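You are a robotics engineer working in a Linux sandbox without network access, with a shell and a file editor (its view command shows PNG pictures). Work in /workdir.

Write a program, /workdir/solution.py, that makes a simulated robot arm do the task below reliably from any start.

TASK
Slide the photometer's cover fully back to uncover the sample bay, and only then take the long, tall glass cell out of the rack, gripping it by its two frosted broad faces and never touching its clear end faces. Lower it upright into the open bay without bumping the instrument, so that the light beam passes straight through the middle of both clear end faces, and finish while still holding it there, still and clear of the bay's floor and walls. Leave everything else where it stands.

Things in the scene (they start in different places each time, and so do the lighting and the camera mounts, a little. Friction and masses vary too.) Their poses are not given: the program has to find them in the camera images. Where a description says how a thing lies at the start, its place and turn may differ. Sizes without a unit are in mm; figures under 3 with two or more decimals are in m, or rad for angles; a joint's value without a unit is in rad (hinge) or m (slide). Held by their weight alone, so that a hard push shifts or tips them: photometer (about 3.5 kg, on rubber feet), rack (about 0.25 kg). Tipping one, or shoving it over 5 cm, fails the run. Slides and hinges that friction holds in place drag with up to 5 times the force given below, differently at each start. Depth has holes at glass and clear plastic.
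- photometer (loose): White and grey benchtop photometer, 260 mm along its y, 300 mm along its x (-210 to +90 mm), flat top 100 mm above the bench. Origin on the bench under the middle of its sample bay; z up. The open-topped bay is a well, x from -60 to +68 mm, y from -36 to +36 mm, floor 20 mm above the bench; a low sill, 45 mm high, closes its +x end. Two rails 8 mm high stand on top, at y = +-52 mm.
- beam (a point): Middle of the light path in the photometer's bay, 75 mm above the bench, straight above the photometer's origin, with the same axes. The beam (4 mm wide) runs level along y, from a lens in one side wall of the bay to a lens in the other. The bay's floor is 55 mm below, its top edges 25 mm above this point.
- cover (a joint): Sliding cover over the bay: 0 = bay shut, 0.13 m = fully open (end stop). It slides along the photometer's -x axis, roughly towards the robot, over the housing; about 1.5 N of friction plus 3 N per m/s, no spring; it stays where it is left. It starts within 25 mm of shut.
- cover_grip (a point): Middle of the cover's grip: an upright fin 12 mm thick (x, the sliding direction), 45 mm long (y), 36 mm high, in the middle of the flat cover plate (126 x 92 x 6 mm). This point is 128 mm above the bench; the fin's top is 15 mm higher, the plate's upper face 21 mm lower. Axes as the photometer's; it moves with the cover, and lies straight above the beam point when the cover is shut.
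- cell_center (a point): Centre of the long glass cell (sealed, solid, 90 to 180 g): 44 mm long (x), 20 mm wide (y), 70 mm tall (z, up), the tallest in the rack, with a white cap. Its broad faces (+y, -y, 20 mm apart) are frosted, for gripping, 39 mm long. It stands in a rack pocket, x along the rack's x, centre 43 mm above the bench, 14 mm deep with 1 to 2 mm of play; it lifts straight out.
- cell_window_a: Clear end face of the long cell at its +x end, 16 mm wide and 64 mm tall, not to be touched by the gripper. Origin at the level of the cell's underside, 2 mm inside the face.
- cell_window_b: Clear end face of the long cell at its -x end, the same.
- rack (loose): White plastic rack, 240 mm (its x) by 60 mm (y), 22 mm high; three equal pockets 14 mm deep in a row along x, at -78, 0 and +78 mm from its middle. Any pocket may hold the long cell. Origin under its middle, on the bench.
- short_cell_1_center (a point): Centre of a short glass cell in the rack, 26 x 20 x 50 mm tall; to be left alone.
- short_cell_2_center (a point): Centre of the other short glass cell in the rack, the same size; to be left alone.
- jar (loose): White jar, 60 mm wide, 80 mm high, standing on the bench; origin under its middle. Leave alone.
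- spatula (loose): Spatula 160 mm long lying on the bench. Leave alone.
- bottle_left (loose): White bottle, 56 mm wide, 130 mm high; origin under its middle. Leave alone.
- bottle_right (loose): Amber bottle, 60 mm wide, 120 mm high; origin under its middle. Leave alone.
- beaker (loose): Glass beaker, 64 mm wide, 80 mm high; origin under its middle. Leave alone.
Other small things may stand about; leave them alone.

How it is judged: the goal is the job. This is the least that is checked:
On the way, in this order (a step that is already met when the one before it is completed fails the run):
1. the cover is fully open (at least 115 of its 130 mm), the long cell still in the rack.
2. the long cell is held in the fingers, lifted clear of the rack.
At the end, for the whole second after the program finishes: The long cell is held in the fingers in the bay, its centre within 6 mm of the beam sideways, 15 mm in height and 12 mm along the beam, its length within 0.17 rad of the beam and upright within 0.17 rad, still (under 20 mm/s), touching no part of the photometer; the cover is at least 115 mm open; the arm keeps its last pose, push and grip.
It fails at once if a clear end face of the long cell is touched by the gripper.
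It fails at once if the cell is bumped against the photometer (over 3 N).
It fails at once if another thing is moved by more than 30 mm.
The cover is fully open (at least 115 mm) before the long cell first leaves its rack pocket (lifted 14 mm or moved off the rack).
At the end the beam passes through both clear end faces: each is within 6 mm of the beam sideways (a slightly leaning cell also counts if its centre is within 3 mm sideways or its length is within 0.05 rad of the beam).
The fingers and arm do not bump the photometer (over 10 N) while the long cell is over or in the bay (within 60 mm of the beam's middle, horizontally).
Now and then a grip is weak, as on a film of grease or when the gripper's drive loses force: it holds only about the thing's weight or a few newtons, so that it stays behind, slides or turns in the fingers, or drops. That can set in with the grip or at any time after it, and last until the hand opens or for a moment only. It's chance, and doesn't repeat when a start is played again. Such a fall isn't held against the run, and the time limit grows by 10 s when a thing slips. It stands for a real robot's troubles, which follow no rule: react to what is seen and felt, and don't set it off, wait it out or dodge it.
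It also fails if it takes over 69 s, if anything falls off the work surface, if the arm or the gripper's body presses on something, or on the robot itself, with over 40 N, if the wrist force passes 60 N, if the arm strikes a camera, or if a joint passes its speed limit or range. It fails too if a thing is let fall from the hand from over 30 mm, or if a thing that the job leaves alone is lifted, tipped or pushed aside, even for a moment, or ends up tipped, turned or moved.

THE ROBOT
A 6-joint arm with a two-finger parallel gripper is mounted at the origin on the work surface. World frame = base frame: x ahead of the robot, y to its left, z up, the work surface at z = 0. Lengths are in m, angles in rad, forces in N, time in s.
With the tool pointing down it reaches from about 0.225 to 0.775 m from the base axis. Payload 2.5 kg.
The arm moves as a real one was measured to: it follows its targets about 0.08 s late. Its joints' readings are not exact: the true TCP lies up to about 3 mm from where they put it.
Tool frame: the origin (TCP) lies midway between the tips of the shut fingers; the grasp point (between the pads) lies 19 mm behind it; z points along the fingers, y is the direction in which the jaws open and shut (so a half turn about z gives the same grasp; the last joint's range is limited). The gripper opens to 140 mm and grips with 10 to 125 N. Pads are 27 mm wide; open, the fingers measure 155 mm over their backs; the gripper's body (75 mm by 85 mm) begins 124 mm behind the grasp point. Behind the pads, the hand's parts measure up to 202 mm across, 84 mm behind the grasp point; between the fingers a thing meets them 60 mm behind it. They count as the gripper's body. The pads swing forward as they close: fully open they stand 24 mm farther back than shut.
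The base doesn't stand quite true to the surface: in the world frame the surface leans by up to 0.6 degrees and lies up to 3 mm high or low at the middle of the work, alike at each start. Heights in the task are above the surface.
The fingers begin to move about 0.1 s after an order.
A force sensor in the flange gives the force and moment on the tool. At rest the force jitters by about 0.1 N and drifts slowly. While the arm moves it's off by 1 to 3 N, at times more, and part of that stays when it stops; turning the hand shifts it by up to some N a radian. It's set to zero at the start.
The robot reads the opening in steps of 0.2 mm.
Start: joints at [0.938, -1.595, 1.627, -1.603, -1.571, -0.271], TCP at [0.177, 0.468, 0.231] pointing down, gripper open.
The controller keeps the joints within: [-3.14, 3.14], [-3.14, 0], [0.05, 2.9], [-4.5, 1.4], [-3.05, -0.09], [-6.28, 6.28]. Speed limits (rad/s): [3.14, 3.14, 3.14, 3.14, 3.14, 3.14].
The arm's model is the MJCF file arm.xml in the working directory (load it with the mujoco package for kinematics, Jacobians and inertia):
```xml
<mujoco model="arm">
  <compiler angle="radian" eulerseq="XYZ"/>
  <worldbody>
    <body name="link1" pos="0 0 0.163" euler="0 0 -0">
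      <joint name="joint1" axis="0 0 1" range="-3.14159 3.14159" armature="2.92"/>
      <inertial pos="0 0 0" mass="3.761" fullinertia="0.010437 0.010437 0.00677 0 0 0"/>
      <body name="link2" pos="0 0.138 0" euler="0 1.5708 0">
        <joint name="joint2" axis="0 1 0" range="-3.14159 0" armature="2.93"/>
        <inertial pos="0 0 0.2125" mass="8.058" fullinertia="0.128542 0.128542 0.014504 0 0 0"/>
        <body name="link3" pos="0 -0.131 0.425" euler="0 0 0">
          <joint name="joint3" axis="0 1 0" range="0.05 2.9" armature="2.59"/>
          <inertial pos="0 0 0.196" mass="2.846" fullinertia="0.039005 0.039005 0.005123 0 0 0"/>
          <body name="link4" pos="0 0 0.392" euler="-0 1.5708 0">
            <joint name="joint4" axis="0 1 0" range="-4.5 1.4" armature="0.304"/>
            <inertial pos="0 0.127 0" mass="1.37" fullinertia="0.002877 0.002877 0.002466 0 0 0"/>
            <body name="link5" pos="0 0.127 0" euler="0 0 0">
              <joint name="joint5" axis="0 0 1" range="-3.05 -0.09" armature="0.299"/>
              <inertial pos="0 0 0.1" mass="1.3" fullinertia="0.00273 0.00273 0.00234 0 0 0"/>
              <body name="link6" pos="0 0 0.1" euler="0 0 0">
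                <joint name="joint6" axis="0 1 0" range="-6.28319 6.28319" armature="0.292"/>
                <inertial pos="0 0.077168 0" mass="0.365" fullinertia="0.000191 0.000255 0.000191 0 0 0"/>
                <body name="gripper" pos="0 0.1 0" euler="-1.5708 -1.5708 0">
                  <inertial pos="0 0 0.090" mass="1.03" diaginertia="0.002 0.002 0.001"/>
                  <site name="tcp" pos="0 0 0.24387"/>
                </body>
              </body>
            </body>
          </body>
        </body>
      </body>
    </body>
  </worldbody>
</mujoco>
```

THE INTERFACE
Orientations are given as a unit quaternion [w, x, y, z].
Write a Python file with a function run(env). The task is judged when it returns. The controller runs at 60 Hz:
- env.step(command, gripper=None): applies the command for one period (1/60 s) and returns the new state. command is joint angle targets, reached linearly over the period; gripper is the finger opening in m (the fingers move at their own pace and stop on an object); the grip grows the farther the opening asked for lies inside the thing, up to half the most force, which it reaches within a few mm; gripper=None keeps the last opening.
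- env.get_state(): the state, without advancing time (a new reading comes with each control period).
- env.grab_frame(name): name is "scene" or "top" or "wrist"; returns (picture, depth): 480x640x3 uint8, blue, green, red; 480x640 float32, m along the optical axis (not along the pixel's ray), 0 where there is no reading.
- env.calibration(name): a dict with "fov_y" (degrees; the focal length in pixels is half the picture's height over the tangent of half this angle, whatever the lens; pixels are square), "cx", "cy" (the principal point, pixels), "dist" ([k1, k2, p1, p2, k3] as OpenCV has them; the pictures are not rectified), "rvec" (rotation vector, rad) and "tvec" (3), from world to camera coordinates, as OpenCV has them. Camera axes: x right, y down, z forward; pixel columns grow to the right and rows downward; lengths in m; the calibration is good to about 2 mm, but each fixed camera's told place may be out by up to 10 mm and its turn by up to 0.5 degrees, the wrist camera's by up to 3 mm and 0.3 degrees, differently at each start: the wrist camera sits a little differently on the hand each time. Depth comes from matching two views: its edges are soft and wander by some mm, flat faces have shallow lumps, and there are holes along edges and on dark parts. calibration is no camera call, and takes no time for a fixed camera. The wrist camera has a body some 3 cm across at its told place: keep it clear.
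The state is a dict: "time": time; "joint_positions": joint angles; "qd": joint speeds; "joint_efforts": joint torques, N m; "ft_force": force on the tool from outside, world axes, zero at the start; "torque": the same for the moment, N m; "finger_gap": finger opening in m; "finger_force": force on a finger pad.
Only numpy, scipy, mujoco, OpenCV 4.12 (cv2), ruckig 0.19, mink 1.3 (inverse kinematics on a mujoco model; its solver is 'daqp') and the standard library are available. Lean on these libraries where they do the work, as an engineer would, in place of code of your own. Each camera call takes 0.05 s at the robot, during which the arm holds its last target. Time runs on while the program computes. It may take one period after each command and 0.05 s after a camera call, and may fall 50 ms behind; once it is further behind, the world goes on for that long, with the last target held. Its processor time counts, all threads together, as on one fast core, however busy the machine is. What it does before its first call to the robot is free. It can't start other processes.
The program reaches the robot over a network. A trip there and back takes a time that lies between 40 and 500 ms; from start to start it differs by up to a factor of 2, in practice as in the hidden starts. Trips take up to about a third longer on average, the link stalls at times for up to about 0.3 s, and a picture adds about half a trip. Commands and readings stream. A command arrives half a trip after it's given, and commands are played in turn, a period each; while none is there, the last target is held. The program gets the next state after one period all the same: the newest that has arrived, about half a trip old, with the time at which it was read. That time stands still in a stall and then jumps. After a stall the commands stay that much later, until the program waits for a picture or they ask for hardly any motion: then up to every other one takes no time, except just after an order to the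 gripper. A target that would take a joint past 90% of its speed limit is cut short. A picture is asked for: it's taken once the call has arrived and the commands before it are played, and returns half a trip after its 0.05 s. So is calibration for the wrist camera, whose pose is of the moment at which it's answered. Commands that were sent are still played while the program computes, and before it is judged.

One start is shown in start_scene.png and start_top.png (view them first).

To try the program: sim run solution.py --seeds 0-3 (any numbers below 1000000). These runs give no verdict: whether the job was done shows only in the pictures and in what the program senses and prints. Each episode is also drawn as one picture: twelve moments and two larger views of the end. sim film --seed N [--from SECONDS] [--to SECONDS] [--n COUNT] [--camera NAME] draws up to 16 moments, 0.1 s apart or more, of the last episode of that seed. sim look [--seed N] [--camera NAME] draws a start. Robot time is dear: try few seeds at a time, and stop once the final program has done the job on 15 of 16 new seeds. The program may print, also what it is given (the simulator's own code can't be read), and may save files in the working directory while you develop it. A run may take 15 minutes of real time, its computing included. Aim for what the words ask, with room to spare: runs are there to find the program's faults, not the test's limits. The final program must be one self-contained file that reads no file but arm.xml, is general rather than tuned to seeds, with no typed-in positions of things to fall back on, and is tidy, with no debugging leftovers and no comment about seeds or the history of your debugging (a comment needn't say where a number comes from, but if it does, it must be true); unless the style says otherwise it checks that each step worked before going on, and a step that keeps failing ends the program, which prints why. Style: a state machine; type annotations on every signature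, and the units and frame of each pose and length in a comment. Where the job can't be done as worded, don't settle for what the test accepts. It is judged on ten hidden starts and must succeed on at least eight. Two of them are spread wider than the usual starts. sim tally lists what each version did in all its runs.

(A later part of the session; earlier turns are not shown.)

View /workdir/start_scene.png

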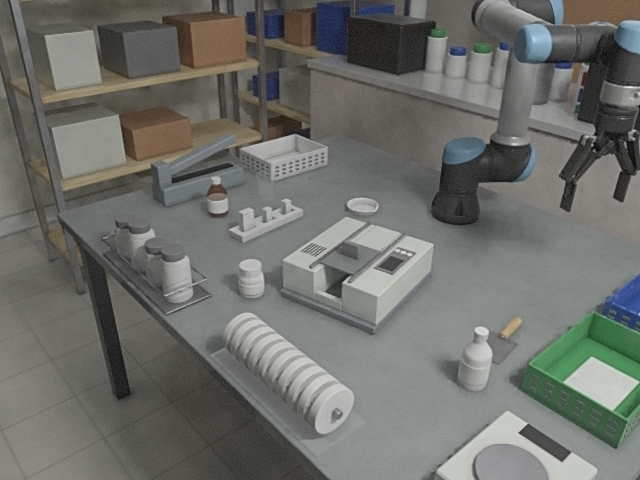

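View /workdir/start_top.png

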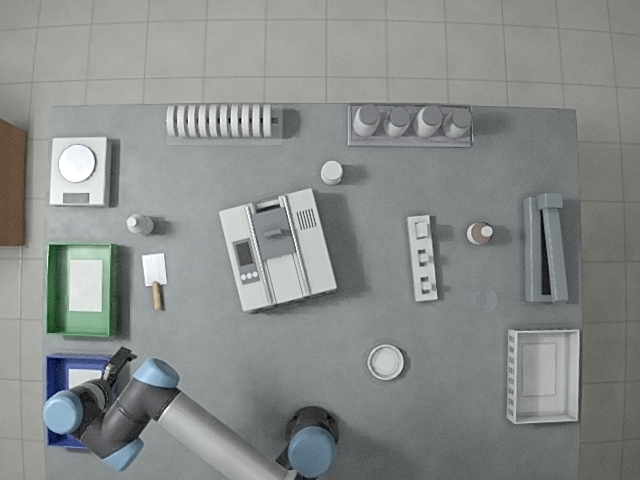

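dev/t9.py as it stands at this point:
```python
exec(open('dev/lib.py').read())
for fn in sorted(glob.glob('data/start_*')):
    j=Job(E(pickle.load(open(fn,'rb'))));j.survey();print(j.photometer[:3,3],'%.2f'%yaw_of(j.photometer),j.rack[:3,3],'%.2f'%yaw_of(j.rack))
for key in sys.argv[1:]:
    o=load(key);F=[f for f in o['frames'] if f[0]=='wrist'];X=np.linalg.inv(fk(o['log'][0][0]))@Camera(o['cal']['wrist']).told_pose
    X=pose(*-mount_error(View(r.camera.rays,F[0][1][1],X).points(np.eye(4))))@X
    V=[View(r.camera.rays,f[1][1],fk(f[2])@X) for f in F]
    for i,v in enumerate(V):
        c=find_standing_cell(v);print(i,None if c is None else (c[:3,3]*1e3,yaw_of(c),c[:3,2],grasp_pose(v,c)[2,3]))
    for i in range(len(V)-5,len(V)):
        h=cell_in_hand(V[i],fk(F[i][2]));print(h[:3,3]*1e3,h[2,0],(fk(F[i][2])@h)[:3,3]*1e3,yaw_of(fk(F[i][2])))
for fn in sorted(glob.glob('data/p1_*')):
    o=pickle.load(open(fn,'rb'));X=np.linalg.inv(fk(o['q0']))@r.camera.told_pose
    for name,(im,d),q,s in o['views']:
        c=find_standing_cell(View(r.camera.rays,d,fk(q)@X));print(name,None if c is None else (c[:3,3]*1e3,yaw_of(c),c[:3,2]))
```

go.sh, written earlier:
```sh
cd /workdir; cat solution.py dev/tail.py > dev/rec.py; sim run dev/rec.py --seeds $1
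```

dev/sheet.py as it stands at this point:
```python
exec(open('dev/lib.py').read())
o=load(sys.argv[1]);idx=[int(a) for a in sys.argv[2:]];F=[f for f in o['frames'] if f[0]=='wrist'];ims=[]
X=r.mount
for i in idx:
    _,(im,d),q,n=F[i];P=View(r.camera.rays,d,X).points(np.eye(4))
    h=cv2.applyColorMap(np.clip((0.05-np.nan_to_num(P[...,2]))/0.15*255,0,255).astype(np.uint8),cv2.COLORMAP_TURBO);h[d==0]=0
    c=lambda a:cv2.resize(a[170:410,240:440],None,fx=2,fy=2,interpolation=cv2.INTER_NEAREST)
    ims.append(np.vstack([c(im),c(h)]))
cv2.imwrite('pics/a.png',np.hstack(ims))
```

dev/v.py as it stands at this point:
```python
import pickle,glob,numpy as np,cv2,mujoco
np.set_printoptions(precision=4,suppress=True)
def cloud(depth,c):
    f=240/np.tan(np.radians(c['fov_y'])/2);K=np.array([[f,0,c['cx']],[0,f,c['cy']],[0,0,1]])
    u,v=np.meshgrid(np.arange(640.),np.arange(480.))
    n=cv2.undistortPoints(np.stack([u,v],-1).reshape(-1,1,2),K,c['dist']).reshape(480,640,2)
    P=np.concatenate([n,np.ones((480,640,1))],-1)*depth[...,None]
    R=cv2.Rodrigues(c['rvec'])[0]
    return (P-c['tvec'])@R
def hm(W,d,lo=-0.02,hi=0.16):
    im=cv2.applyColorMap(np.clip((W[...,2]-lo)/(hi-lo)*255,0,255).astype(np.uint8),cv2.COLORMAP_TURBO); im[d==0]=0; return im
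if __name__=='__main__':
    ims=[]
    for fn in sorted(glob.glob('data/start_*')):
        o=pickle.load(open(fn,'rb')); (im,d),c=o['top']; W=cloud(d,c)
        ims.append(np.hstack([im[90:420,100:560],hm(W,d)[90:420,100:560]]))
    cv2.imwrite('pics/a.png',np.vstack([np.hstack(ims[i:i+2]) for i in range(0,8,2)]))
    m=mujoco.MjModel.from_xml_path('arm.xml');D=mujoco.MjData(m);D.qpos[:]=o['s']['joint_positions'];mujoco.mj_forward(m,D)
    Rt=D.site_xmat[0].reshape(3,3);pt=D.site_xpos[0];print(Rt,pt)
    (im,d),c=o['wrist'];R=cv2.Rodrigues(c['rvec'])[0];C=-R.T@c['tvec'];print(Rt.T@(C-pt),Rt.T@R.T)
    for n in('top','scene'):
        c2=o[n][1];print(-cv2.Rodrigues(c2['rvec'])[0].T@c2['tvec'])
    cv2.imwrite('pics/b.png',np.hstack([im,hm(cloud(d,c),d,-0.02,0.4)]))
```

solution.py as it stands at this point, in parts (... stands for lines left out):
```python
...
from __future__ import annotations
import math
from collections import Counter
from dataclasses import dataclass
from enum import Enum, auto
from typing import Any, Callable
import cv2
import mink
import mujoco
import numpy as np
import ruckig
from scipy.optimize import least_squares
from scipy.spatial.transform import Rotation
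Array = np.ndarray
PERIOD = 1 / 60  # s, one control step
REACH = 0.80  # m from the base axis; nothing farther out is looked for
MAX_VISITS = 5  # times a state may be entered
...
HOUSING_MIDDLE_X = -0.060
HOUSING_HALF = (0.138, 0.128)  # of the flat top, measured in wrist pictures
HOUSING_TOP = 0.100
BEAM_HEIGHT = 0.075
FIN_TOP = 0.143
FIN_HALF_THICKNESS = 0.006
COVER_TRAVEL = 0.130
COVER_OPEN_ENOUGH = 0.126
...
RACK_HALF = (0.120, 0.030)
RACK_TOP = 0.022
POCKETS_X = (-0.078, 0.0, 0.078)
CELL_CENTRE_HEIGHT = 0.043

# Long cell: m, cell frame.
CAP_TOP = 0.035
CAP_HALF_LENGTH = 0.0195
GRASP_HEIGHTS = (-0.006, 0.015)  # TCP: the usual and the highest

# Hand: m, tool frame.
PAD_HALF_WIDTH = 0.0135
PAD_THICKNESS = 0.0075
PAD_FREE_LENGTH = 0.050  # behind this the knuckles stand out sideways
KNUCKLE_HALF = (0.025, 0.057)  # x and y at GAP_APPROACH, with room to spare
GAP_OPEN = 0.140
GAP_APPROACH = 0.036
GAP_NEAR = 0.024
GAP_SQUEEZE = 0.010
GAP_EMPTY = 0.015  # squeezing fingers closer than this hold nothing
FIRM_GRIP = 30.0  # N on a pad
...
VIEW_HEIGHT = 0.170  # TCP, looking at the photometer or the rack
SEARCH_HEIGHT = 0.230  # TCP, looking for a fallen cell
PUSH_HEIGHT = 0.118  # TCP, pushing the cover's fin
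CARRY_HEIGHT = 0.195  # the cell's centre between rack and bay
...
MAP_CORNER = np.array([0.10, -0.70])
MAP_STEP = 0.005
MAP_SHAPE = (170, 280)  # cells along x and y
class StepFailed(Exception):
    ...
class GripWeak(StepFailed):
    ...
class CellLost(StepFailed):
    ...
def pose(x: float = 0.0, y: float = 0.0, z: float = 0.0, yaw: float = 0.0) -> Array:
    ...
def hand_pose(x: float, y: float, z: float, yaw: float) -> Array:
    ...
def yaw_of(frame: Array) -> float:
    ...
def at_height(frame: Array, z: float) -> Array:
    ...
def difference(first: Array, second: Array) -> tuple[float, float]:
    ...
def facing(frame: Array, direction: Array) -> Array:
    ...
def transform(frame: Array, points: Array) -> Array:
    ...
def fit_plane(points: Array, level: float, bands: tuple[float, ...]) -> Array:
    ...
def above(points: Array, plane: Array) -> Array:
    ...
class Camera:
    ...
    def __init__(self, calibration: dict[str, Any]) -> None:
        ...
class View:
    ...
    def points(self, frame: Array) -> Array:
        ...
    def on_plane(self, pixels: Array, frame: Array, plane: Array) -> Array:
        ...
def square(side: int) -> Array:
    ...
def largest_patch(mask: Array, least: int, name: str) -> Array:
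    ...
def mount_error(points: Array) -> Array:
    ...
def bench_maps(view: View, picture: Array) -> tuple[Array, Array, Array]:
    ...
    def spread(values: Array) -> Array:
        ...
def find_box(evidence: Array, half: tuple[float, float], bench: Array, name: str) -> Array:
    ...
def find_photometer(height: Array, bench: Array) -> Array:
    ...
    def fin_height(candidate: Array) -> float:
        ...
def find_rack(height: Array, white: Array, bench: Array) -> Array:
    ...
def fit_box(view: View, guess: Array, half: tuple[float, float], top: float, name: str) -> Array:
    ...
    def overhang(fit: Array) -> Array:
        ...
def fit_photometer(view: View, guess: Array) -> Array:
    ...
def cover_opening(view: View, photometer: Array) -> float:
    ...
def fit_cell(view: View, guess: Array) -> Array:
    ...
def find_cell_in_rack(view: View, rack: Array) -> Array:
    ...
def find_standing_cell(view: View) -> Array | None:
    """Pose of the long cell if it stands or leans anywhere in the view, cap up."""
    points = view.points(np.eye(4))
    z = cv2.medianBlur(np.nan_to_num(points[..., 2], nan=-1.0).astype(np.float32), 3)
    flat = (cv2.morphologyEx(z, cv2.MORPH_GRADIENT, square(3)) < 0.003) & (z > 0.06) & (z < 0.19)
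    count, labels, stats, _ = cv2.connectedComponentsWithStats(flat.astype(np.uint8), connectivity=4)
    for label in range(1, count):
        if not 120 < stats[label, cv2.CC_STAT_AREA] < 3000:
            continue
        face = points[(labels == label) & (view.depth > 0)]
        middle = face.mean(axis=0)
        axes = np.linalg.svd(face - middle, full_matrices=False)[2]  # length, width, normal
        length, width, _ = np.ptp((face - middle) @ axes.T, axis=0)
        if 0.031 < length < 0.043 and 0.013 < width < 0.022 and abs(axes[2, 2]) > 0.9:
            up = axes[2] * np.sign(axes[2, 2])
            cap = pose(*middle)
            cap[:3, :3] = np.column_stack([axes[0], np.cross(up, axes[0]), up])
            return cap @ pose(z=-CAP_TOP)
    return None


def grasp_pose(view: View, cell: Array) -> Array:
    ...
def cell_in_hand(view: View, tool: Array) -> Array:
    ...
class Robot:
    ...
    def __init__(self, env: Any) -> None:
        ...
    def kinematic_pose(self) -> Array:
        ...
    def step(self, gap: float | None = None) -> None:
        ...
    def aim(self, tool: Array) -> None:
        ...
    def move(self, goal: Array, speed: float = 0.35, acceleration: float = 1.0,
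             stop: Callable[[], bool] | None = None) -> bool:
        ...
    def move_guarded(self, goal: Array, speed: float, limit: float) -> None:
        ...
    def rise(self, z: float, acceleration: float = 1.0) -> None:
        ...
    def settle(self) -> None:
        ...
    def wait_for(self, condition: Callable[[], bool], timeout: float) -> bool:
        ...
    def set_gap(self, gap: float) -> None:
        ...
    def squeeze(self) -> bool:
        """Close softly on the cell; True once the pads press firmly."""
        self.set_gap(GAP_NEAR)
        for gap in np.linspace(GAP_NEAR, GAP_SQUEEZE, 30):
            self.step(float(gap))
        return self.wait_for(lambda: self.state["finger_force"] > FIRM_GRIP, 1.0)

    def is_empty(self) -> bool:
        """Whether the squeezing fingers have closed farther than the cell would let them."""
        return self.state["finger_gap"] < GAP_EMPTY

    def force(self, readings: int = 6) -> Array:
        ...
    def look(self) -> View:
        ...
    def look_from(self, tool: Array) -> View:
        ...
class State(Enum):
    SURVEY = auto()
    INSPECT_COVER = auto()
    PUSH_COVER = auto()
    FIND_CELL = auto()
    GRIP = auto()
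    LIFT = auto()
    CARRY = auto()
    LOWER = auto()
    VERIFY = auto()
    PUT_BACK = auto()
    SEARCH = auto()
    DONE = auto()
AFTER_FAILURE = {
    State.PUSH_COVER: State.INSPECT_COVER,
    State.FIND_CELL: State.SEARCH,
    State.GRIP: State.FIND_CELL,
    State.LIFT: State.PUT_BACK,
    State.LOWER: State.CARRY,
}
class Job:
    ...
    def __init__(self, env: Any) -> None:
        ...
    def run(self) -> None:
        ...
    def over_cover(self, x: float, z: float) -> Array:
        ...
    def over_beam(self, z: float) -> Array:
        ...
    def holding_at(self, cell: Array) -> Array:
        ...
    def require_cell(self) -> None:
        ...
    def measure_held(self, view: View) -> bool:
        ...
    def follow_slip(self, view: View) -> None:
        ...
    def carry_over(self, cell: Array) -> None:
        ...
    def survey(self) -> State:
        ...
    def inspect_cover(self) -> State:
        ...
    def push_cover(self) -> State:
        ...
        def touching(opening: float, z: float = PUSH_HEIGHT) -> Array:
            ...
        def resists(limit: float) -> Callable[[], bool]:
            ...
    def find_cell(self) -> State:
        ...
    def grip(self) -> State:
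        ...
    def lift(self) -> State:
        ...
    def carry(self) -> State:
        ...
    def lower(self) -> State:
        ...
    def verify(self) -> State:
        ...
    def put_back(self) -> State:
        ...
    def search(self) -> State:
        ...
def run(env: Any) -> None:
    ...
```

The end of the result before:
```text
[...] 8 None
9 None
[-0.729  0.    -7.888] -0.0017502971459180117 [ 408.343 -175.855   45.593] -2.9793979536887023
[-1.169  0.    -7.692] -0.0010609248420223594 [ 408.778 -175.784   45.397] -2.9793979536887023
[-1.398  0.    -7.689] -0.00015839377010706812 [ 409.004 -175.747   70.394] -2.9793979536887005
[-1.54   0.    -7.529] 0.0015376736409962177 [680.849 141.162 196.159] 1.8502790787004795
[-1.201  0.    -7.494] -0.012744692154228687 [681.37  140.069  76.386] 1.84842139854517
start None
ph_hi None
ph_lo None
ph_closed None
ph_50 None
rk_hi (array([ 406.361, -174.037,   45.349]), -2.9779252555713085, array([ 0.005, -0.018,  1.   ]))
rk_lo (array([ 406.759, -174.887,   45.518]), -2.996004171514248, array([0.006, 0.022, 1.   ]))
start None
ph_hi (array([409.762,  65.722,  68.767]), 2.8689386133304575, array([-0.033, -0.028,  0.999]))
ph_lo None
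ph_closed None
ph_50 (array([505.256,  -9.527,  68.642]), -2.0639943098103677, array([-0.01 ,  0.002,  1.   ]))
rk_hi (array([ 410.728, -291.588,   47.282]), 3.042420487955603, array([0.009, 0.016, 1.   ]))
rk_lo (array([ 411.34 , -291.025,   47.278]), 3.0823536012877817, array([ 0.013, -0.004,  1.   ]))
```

```bash
cd /workdir; cat > dev/ed.py <<'E'
s=open('solution.py').read()
def rep(a,b):
    global s
    assert s.count(a)==1,a
    s=s.replace(a,b)
def between(a,b,new):
    global s
    i=s.index(a);j=s.index(b) if b else len(s);s=s[:i]+new+s[j:]
def save(): open('solution.py','w').write(s)
E
python - <<'E'
exec(open('dev/ed.py').read())
rep("CAP_HALF_LENGTH = 0.0195","CAP_HALF_LENGTH = 0.0187  # as the depth pictures show it")
rep('''        face = points[(labels == label) & (view.depth > 0)]
        middle = face.mean(axis=0)
''','''        patch = (labels == label).astype(np.uint8)
        face = points[(patch > 0) & (view.depth > 0)]
        middle = face.mean(axis=0)
        around = z[cv2.dilate(patch, square(17)) > cv2.dilate(patch, square(11))]
        if np.mean(np.abs(around - middle[2]) < 0.005) > 0.25:
            continue  # part of a larger face
''')
rep('''        """Close softly on the cell; True once the pads press firmly."""
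        self.set_gap(GAP_NEAR)
        for gap in np.linspace(GAP_NEAR, GAP_SQUEEZE, 30):
            self.step(float(gap))
''','''        """Close softly on the cell; True once the pads press firmly.

        The hand rises a little meanwhile, since the closing pads swing down.
        """
        self.set_gap(GAP_NEAR)
        start = self.tool
        for part in np.linspace(0.0, 1.0, 30):
            self.aim(pose(z=0.0015 * part) @ start)
            self.step(float(GAP_NEAR + part * (GAP_SQUEEZE - GAP_NEAR)))
''')
save()
E
python dev/t9.py 839359 | grep -E "^(ph|rk|3|4|9)"; bash dev/go.sh 119-123
```

```text
3 (array([ 413.245, -288.849,   47.298]), 3.0930526535115863, array([-0.005, -0.007,  1.   ]), np.float64(-0.006))
4 (array([ 411.625, -288.66 ,   47.182]), 3.0643275442378233, array([ 0.008, -0.01 ,  1.   ]), np.float64(0.015))
9 (array([596.088,  82.914,  77.591]), 1.3386885278684981, array([0.005, 0.011, 1.   ]), np.float64(0.015))
ph_hi None
ph_lo None
ph_closed None
ph_50 None
rk_hi (array([ 406.361, -174.037,   45.349]), -2.9779252555713085, array([ 0.005, -0.018,  1.   ]))
rk_lo (array([ 406.759, -174.887,   45.518]), -2.996004171514248, array([0.006, 0.022, 1.   ]))
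ph_hi (array([409.762,  65.722,  68.767]), 2.8689386133304575, array([-0.033, -0.028,  0.999]))
ph_lo None
ph_closed None
ph_50 (array([505.256,  -9.527,  68.642]), -2.0639943098103677, array([-0.01 ,  0.002,  1.   ]))
rk_hi (array([ 410.728, -291.588,   47.282]), 3.042420487955603, array([0.009, 0.016, 1.   ]))
rk_lo (array([ 411.34 , -291.025,   47.278]), 3.0823536012877817, array([ 0.013, -0.004,  1.   ]))
seed 119: ran (26.36 s, 0.45 s of it while the program computed)
  peaks (forces smoothed over 0.04 s; joint_speed as a share of its limit): {'wrist_N': 6.34, 'joint_speed': 0.44}
  printed:
      0.0 s  SURVEY
      0.2 s  INSPECT_COVER
             the cover is 17 mm open
      2.5 s  PUSH_COVER
      9.0 s  INSPECT_COVER
             the cover is 129 mm open
     10.3 s  FIND_CELL
     13.0 s  GRIP
     17.7 s  LIFT
     18.4 s  CARRY
     22.4 s  LOWER
     24.7 s  VERIFY
             the cell is 0.4 mm and 0.004 rad from its goal
    Done: the cell is held in the beam.
    data/r_16923802816.pkl
seed 120: ran (26.57 s, 0.78 s of it while the program computed)
  peaks (forces smoothed over 0.04 s; joint_speed as a share of its limit): {'wrist_N': 12.14, 'joint_speed': 0.32}
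  printed:
      0.0 s  SURVEY
      0.4 s  INSPECT_COVER
             the cover is 5 mm open
      3.0 s  PUSH_COVER
      9.7 s  INSPECT_COVER
             the cover is 129 mm open
     11.0 s  FIND_CELL
     13.7 s  GRIP
     18.4 s  LIFT
     19.1 s  CARRY
     22.5 s  LOWER
     24.8 s  VERIFY
             the cell is 0.1 mm and 0.002 rad from its goal
    Done: the cell is held in the beam.
    data/r_16923285376.pkl
seed 121: ran (25.75 s, 0.57 s of it while the program computed)
  peaks (forces smoothed over 0.04 s; joint_speed as a share of its limit): {'wrist_N': 6.31, 'joint_speed': 0.33}
  printed:
      0.0 s  SURVEY
      0.3 s  INSPECT_COVER
             the cover is 8 mm open
      3.2 s  PUSH_COVER
      9.3 s  INSPECT_COVER
             the cover is 129 mm open
     10.8 s  FIND_CELL
     12.8 s  GRIP
     18.0 s  LIFT
     18.7 s  CARRY
     21.9 s  LOWER
     24.2 s  VERIFY
             the cell is 0.3 mm and 0.009 rad from its goal
    Done: the cell is held in the beam.
    data/r_16925238854.pkl
seed 122: ran (33.57 s, 1.16 s of it while the program computed)
  peaks (forces smoothed over 0.04 s; joint_speed as a share of its limit): {'wrist_N': 8.21, 'joint_speed': 0.63}
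  printed:
      0.0 s  SURVEY
      0.3 s  INSPECT_COVER
             the cover is 14 mm open
      2.6 s  PUSH_COVER
      8.7 s  INSPECT_COVER
             the cover is 129 mm open
     10.1 s  FIND_CELL
     12.1 s  GRIP
     16.7 s  LIFT
             failed: the fingers have lost their force
     17.4 s  PUT_BACK
     19.4 s  FIND_CELL
     21.0 s  GRIP
     25.9 s  LIFT
     26.5 s  CARRY
     29.5 s  LOWER
     31.9 s  VERIFY
             the cell is 0.1 mm and 0.001 rad from its goal
    Done: the cell is held in the beam.
    data/r_16950083373.pkl
seed 123: ran (25.54 s, 0.62 s of it while the program computed)
  peaks (forces smoothed over 0.04 s; joint_speed as a share of its limit): {'wrist_N': 8.66, 'joint_speed': 0.56}
  printed:
      0.0 s  SURVEY
      0.4 s  INSPECT_COVER
             the cover is 13 mm open
      3.0 s  PUSH_COVER
      9.6 s  INSPECT_COVER
             the cover is 129 mm open
     11.0 s  FIND_CELL
     12.8 s  GRIP
     17.9 s  LIFT
     18.6 s  CARRY
     21.5 s  LOWER
     23.8 s  VERIFY
             the cell is 0.5 mm and 0.002 rad from its goal
    Done: the cell is held in the beam.
    data/r_16980704304.pkl
seed 119 drawn, picture: /workdir/pics/film_19_119.png
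seed 120 drawn, picture: /workdir/pics/film_19_120.png
seed 121 drawn, picture: /workdir/pics/film_19_121.png
seed 122 drawn, picture: /workdir/pics/film_19_122.png
seed 123 drawn, picture: /workdir/pics/film_19_123.png
5 run
```

```bash
cd /workdir; cat > dev/audit.py <<'E'
exec(open('dev/lib.py').read())
np.set_printoptions(precision=1)
ims=[]
for key in sys.argv[1:]:
    o=load(key);F=[f for f in o['frames'] if f[0]=='wrist'];X=np.linalg.inv(fk(o['log'][0][0]))@Camera(o['cal']['wrist']).told_pose
    X=pose(*-mount_error(View(r.camera.rays,F[0][1][1],X).points(np.eye(4))))@X
    V=[View(r.camera.rays,f[1][1],fk(f[2])@X) for f in F]
    T=fk(F[1][2]);g=pose(*T[:2,3],0,yaw_of(T)-math.pi/2)@pose(.03)
    p1=fit_photometer(V[1],g);p2=fit_photometer(V[2],p1)
    L=o['log'];t=np.array([l[2]['time'] for l in L]);f=np.array([l[2]['ft_force'] for l in L]);ff=np.array([l[2]['finger_force'] for l in L]);gap=np.array([l[2]['finger_gap'] for l in L])
    k=np.argmax((ff>5)&(gap>.012));sq=f[k-8:k+25]-f[k-20:k-10].mean(0)
    k2=F[-2][3];lo=f[k2:]-np.median(f[k2:],0)
    # beam (a depth hole) against the middle of the window (also a hole), on the beam's level, last two pictures
    p=fit_photometer(V[-2],p2) if fk(F[-2][2])[2,3]>.15 else p2
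    B=V[-2].on_plane(V[-2].depth==0,p,np.array([0,0,.075]));B=B[(abs(B[:,0])<.006)&(B[:,1]>.02)&(B[:,1]<.028)]
    e=np.linalg.inv(p)@V[-1].eye;R=V[-1].rays[V[-1].depth==0]@e[:3,:3].T;W=e[:3,3]+R*((.022-e[1,3])/R[:,1])[:,None];W=W[(abs(W[:,0])<.015)&(abs(W[:,2]-.08)<.015)]
    print(key[-10:],'phot shift',(np.linalg.inv(p1)@p2)[:2,3]*1e3,'squeeze dF',sq.min(0),sq.max(0),'lower dF',abs(lo).max(0),'beam x %.1f'%(np.median(B[:,0])*1e3),'window',np.percentile(W[:,0],[3,50,97])*1e3,'pad %.0f'%ff[-1])
    ims.append(cv2.resize(F[-1][1][0][200:360,260:420],None,fx=2,fy=2,interpolation=cv2.INTER_CUBIC))
while len(ims)%6: ims.append(ims[0]*0)
cv2.imwrite('pics/a.png',np.vstack([np.hstack(ims[i:i+6]) for i in range(0,len(ims),6)]))
E
python dev/audit.py 802816 285376 238854 083373 704304; python -c "
exec(open('dev/lib.py').read())
np.set_printoptions(precision=2)
o=load('083373');trace(o,16,19.6,6)
o=pickle.load(open(sorted(glob.glob('data/p1_*'))[1],'rb'));name,(im,d),q,s=o['views'][4]
v=View(r.camera.rays,d,fk(q)@r.mount);P=v.points(np.eye(4));m=np.linalg.norm(P-[.505,-.0095,.1037],axis=-1)<.01;print(np.argwhere(m).mean(0))
z = cv2.medianBlur(np.nan_to_num(P[..., 2], nan=-1.0).astype(np.float32), 3)
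flat = (cv2.morphologyEx(z, cv2.MORPH_GRADIENT, square(3)) < 0.003) & (z > 0.06) & (z < 0.19)
im=im.copy();im[flat]=0,255,0;im[m]=0,0,255;cv2.imwrite('pics/b.png',im)"
```

View /workdir/pics/a.png

View /workdir/pics/b.png

View /workdir/pics/film_19_119.png

```text
802816 phot shift [0.2 0.2] squeeze dF [-0.4 -0.4 -2.1] [0.3 0.8 0.1] lower dF [1.  1.2 1.6] beam x -0.4 window [-9.6 -0.6  8.3] pad 61
285376 phot shift [-0.2  0.5] squeeze dF [-0.6 -1.  -1.8] [0.1 0.5 0.2] lower dF [1.1 1.3 1.4] beam x -0.2 window [-9.7 -0.5  8.5] pad 61
238854 phot shift [0.  1.1] squeeze dF [ 0.  -0.1 -2.6] [0.9 0.4 0.4] lower dF [2.1 1.3 1.4] beam x 0.0 window [-9.7 -0.8  8.2] pad 61
083373 phot shift [0.3 0.5] squeeze dF [-0.5 -0.2 -2.7] [0.2 0.4 0.2] lower dF [2.2 1.6 1.7] beam x 0.3 window [-10.3  -1.1   8. ] pad 61
704304 phot shift [-0.2  1. ] squeeze dF [-0.2  0.  -2.6] [ 0.7  0.9 -0. ] lower dF [1.4 1.3 1.7] beam x -0.7 window [-9.5 -0.6  8.4] pad 61
16.10 [ 433.76 -169.57   36.7 ] [ 0. -0. -0.] [-1.01  2.51  0.77] 36.0 0.0 0.0000
16.20 [ 433.76 -169.57   36.7 ] [-0.    0.   -0.01] [-1.1   2.47  0.59] 30.0 0.0 0.0000
16.30 [ 433.76 -169.57   36.86] [-0.    0.   -0.16] [-1.01  2.48  0.83] 24.1 0.0 0.0005
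16.41 [ 433.76 -169.57   37.17] [-0.01  0.   -0.33] [-1.21  2.53  0.6 ] 23.9 0.0 0.0009
16.50 [ 433.76 -169.57   37.48] [-0.01  0.   -0.36] [-1.03  2.45  0.43] 21.3 0.0 0.0010
16.61 [ 433.76 -169.57   37.79] [-0.05  0.04 -0.38] [-0.83  2.36 -0.58] 19.2 33.7 0.0009
16.71 [ 433.76 -169.57   38.1 ] [-0.07  0.06 -0.42] [-1.12  2.31 -1.14] 18.5 60.9 0.0009
16.80 [ 433.76 -169.57   38.36] [-0.08  0.06 -0.4 ] [-1.26  2.26 -1.18] 18.5 61.3 0.0008
16.91 [ 433.76 -169.57   40.63] [-0.1   0.08 -2.33] [-1.02  2.7  -1.59] 19.4 24.2 0.0064
17.00 [ 433.76 -169.57   46.31] [-0.16  0.12 -6.41] [-1.96  2.77 -1.92] 19.4 23.7 0.0180
17.11 [ 433.76 -169.57   52.89] [-0.18  0.13 -7.71] [-1.84  2.75 -2.14] 19.4 23.6 0.0216
17.20 [ 433.76 -169.57   57.22] [-0.07  0.05 -6.02] [-1.45  3.03 -1.39] 19.4 23.6 0.0171
17.31 [ 433.76 -169.57   58.2 ] [ 0.05 -0.03 -1.64] [-2.19  2.11 -0.56] 19.4 23.6 0.0050
17.41 [ 433.76 -169.57   58.2 ] [ 0.02 -0.01 -0.11] [-1.51  1.96 -1.38] 19.4 23.6 0.0005
17.63 [ 433.76 -169.57   57.9 ] [-0.07  0.05  0.22] [-1.48  2.16 -1.52] 19.4 23.6 0.0007
17.73 [ 433.75 -169.56   56.24] [-0.04  0.02  1.64] [-1.67  2.32 -1.7 ] 19.4 23.6 0.0036
17.83 [ 433.74 -169.56   55.41] [-0.04  0.04  1.06] [-1.58  2.2  -0.99] 19.4 23.6 0.0024
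17.93 [ 433.74 -169.56   55.4 ] [-0.11  0.08 -0.02] [-1.65  2.1  -1.58] 19.4 23.6 0.0004
18.03 [ 433.74 -169.56   55.4 ] [-0.09  0.07 -0.11] [-1.41  2.13 -1.04] 19.4 23.6 0.0001
18.13 [ 433.74 -169.56   54.88] [-0.07  0.06  0.43] [-1.5   2.02 -1.16] 19.4 23.6 0.0016
18.23 [ 433.74 -169.56   52.98] [-0.03  0.03  2.01] [-1.14  2.18 -1.02] 19.4 23.6 0.0060
18.32 [ 433.74 -169.56   50.98] [-0.04  0.03  2.41] [-1.63  2.25 -0.62] 19.4 23.6 0.0072
18.43 [ 433.74 -169.56   48.98] [-0.07  0.05  2.24] [-1.34  2.77 -0.32] 19.4 23.6 0.0068
18.53 [ 433.74 -169.56   46.98] [-0.07  0.06  2.23] [-1.81  2.62 -1.05] 19.4 23.6 0.0069
18.62 [ 433.74 -169.56   44.98] [-0.07  0.06  2.4 ] [-1.42  2.19 -0.65] 19.4 23.6 0.0074
18.73 [ 433.74 -169.56   42.98] [-0.07  0.06  2.4 ] [-1.29  2.05 -0.86] 19.4 23.6 0.0074
18.83 [ 433.74 -169.56   40.98] [-0.07  0.05  2.23] [-1.01  2.25 -0.8 ] 19.4 23.6 0.0069
18.93 [ 433.74 -169.56   39.51] [-0.08  0.06  1.7 ] [-1.13  1.95 -1.19] 19.4 23.6 0.0054
19.03 [ 433.74 -169.56   39.4 ] [-0.12  0.09  0.21] [-0.88  1.92 -0.82] 19.4 23.6 0.0012
19.25 [ 433.74 -169.56   39.4 ] [-0.08  0.06 -0.1 ] [-1.14  2.   -0.25] 19.4 23.6 0.0001
19.36 [ 433.74 -169.56   39.4 ] [-0.08  0.06 -0.09] [-1.35  1.9   0.48] 20.2 0.5 0.0001
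19.45 [ 433.74 -169.56   39.41] [-0.    0.   -0.02] [-1.09  1.89  0.82] 35.8 0.0 0.0000
19.56 [ 433.74 -169.56   41.52] [-0.02  0.01 -2.08] [-1.21  1.71  0.51] 36.0 0.0 0.0060
19.59 [ 433.74 -169.56   51.94] [ -0.07   0.05 -12.31] [-0.88  1.97  0.32] 36.0 0.0 0.0357
[379.57 257.06]
```

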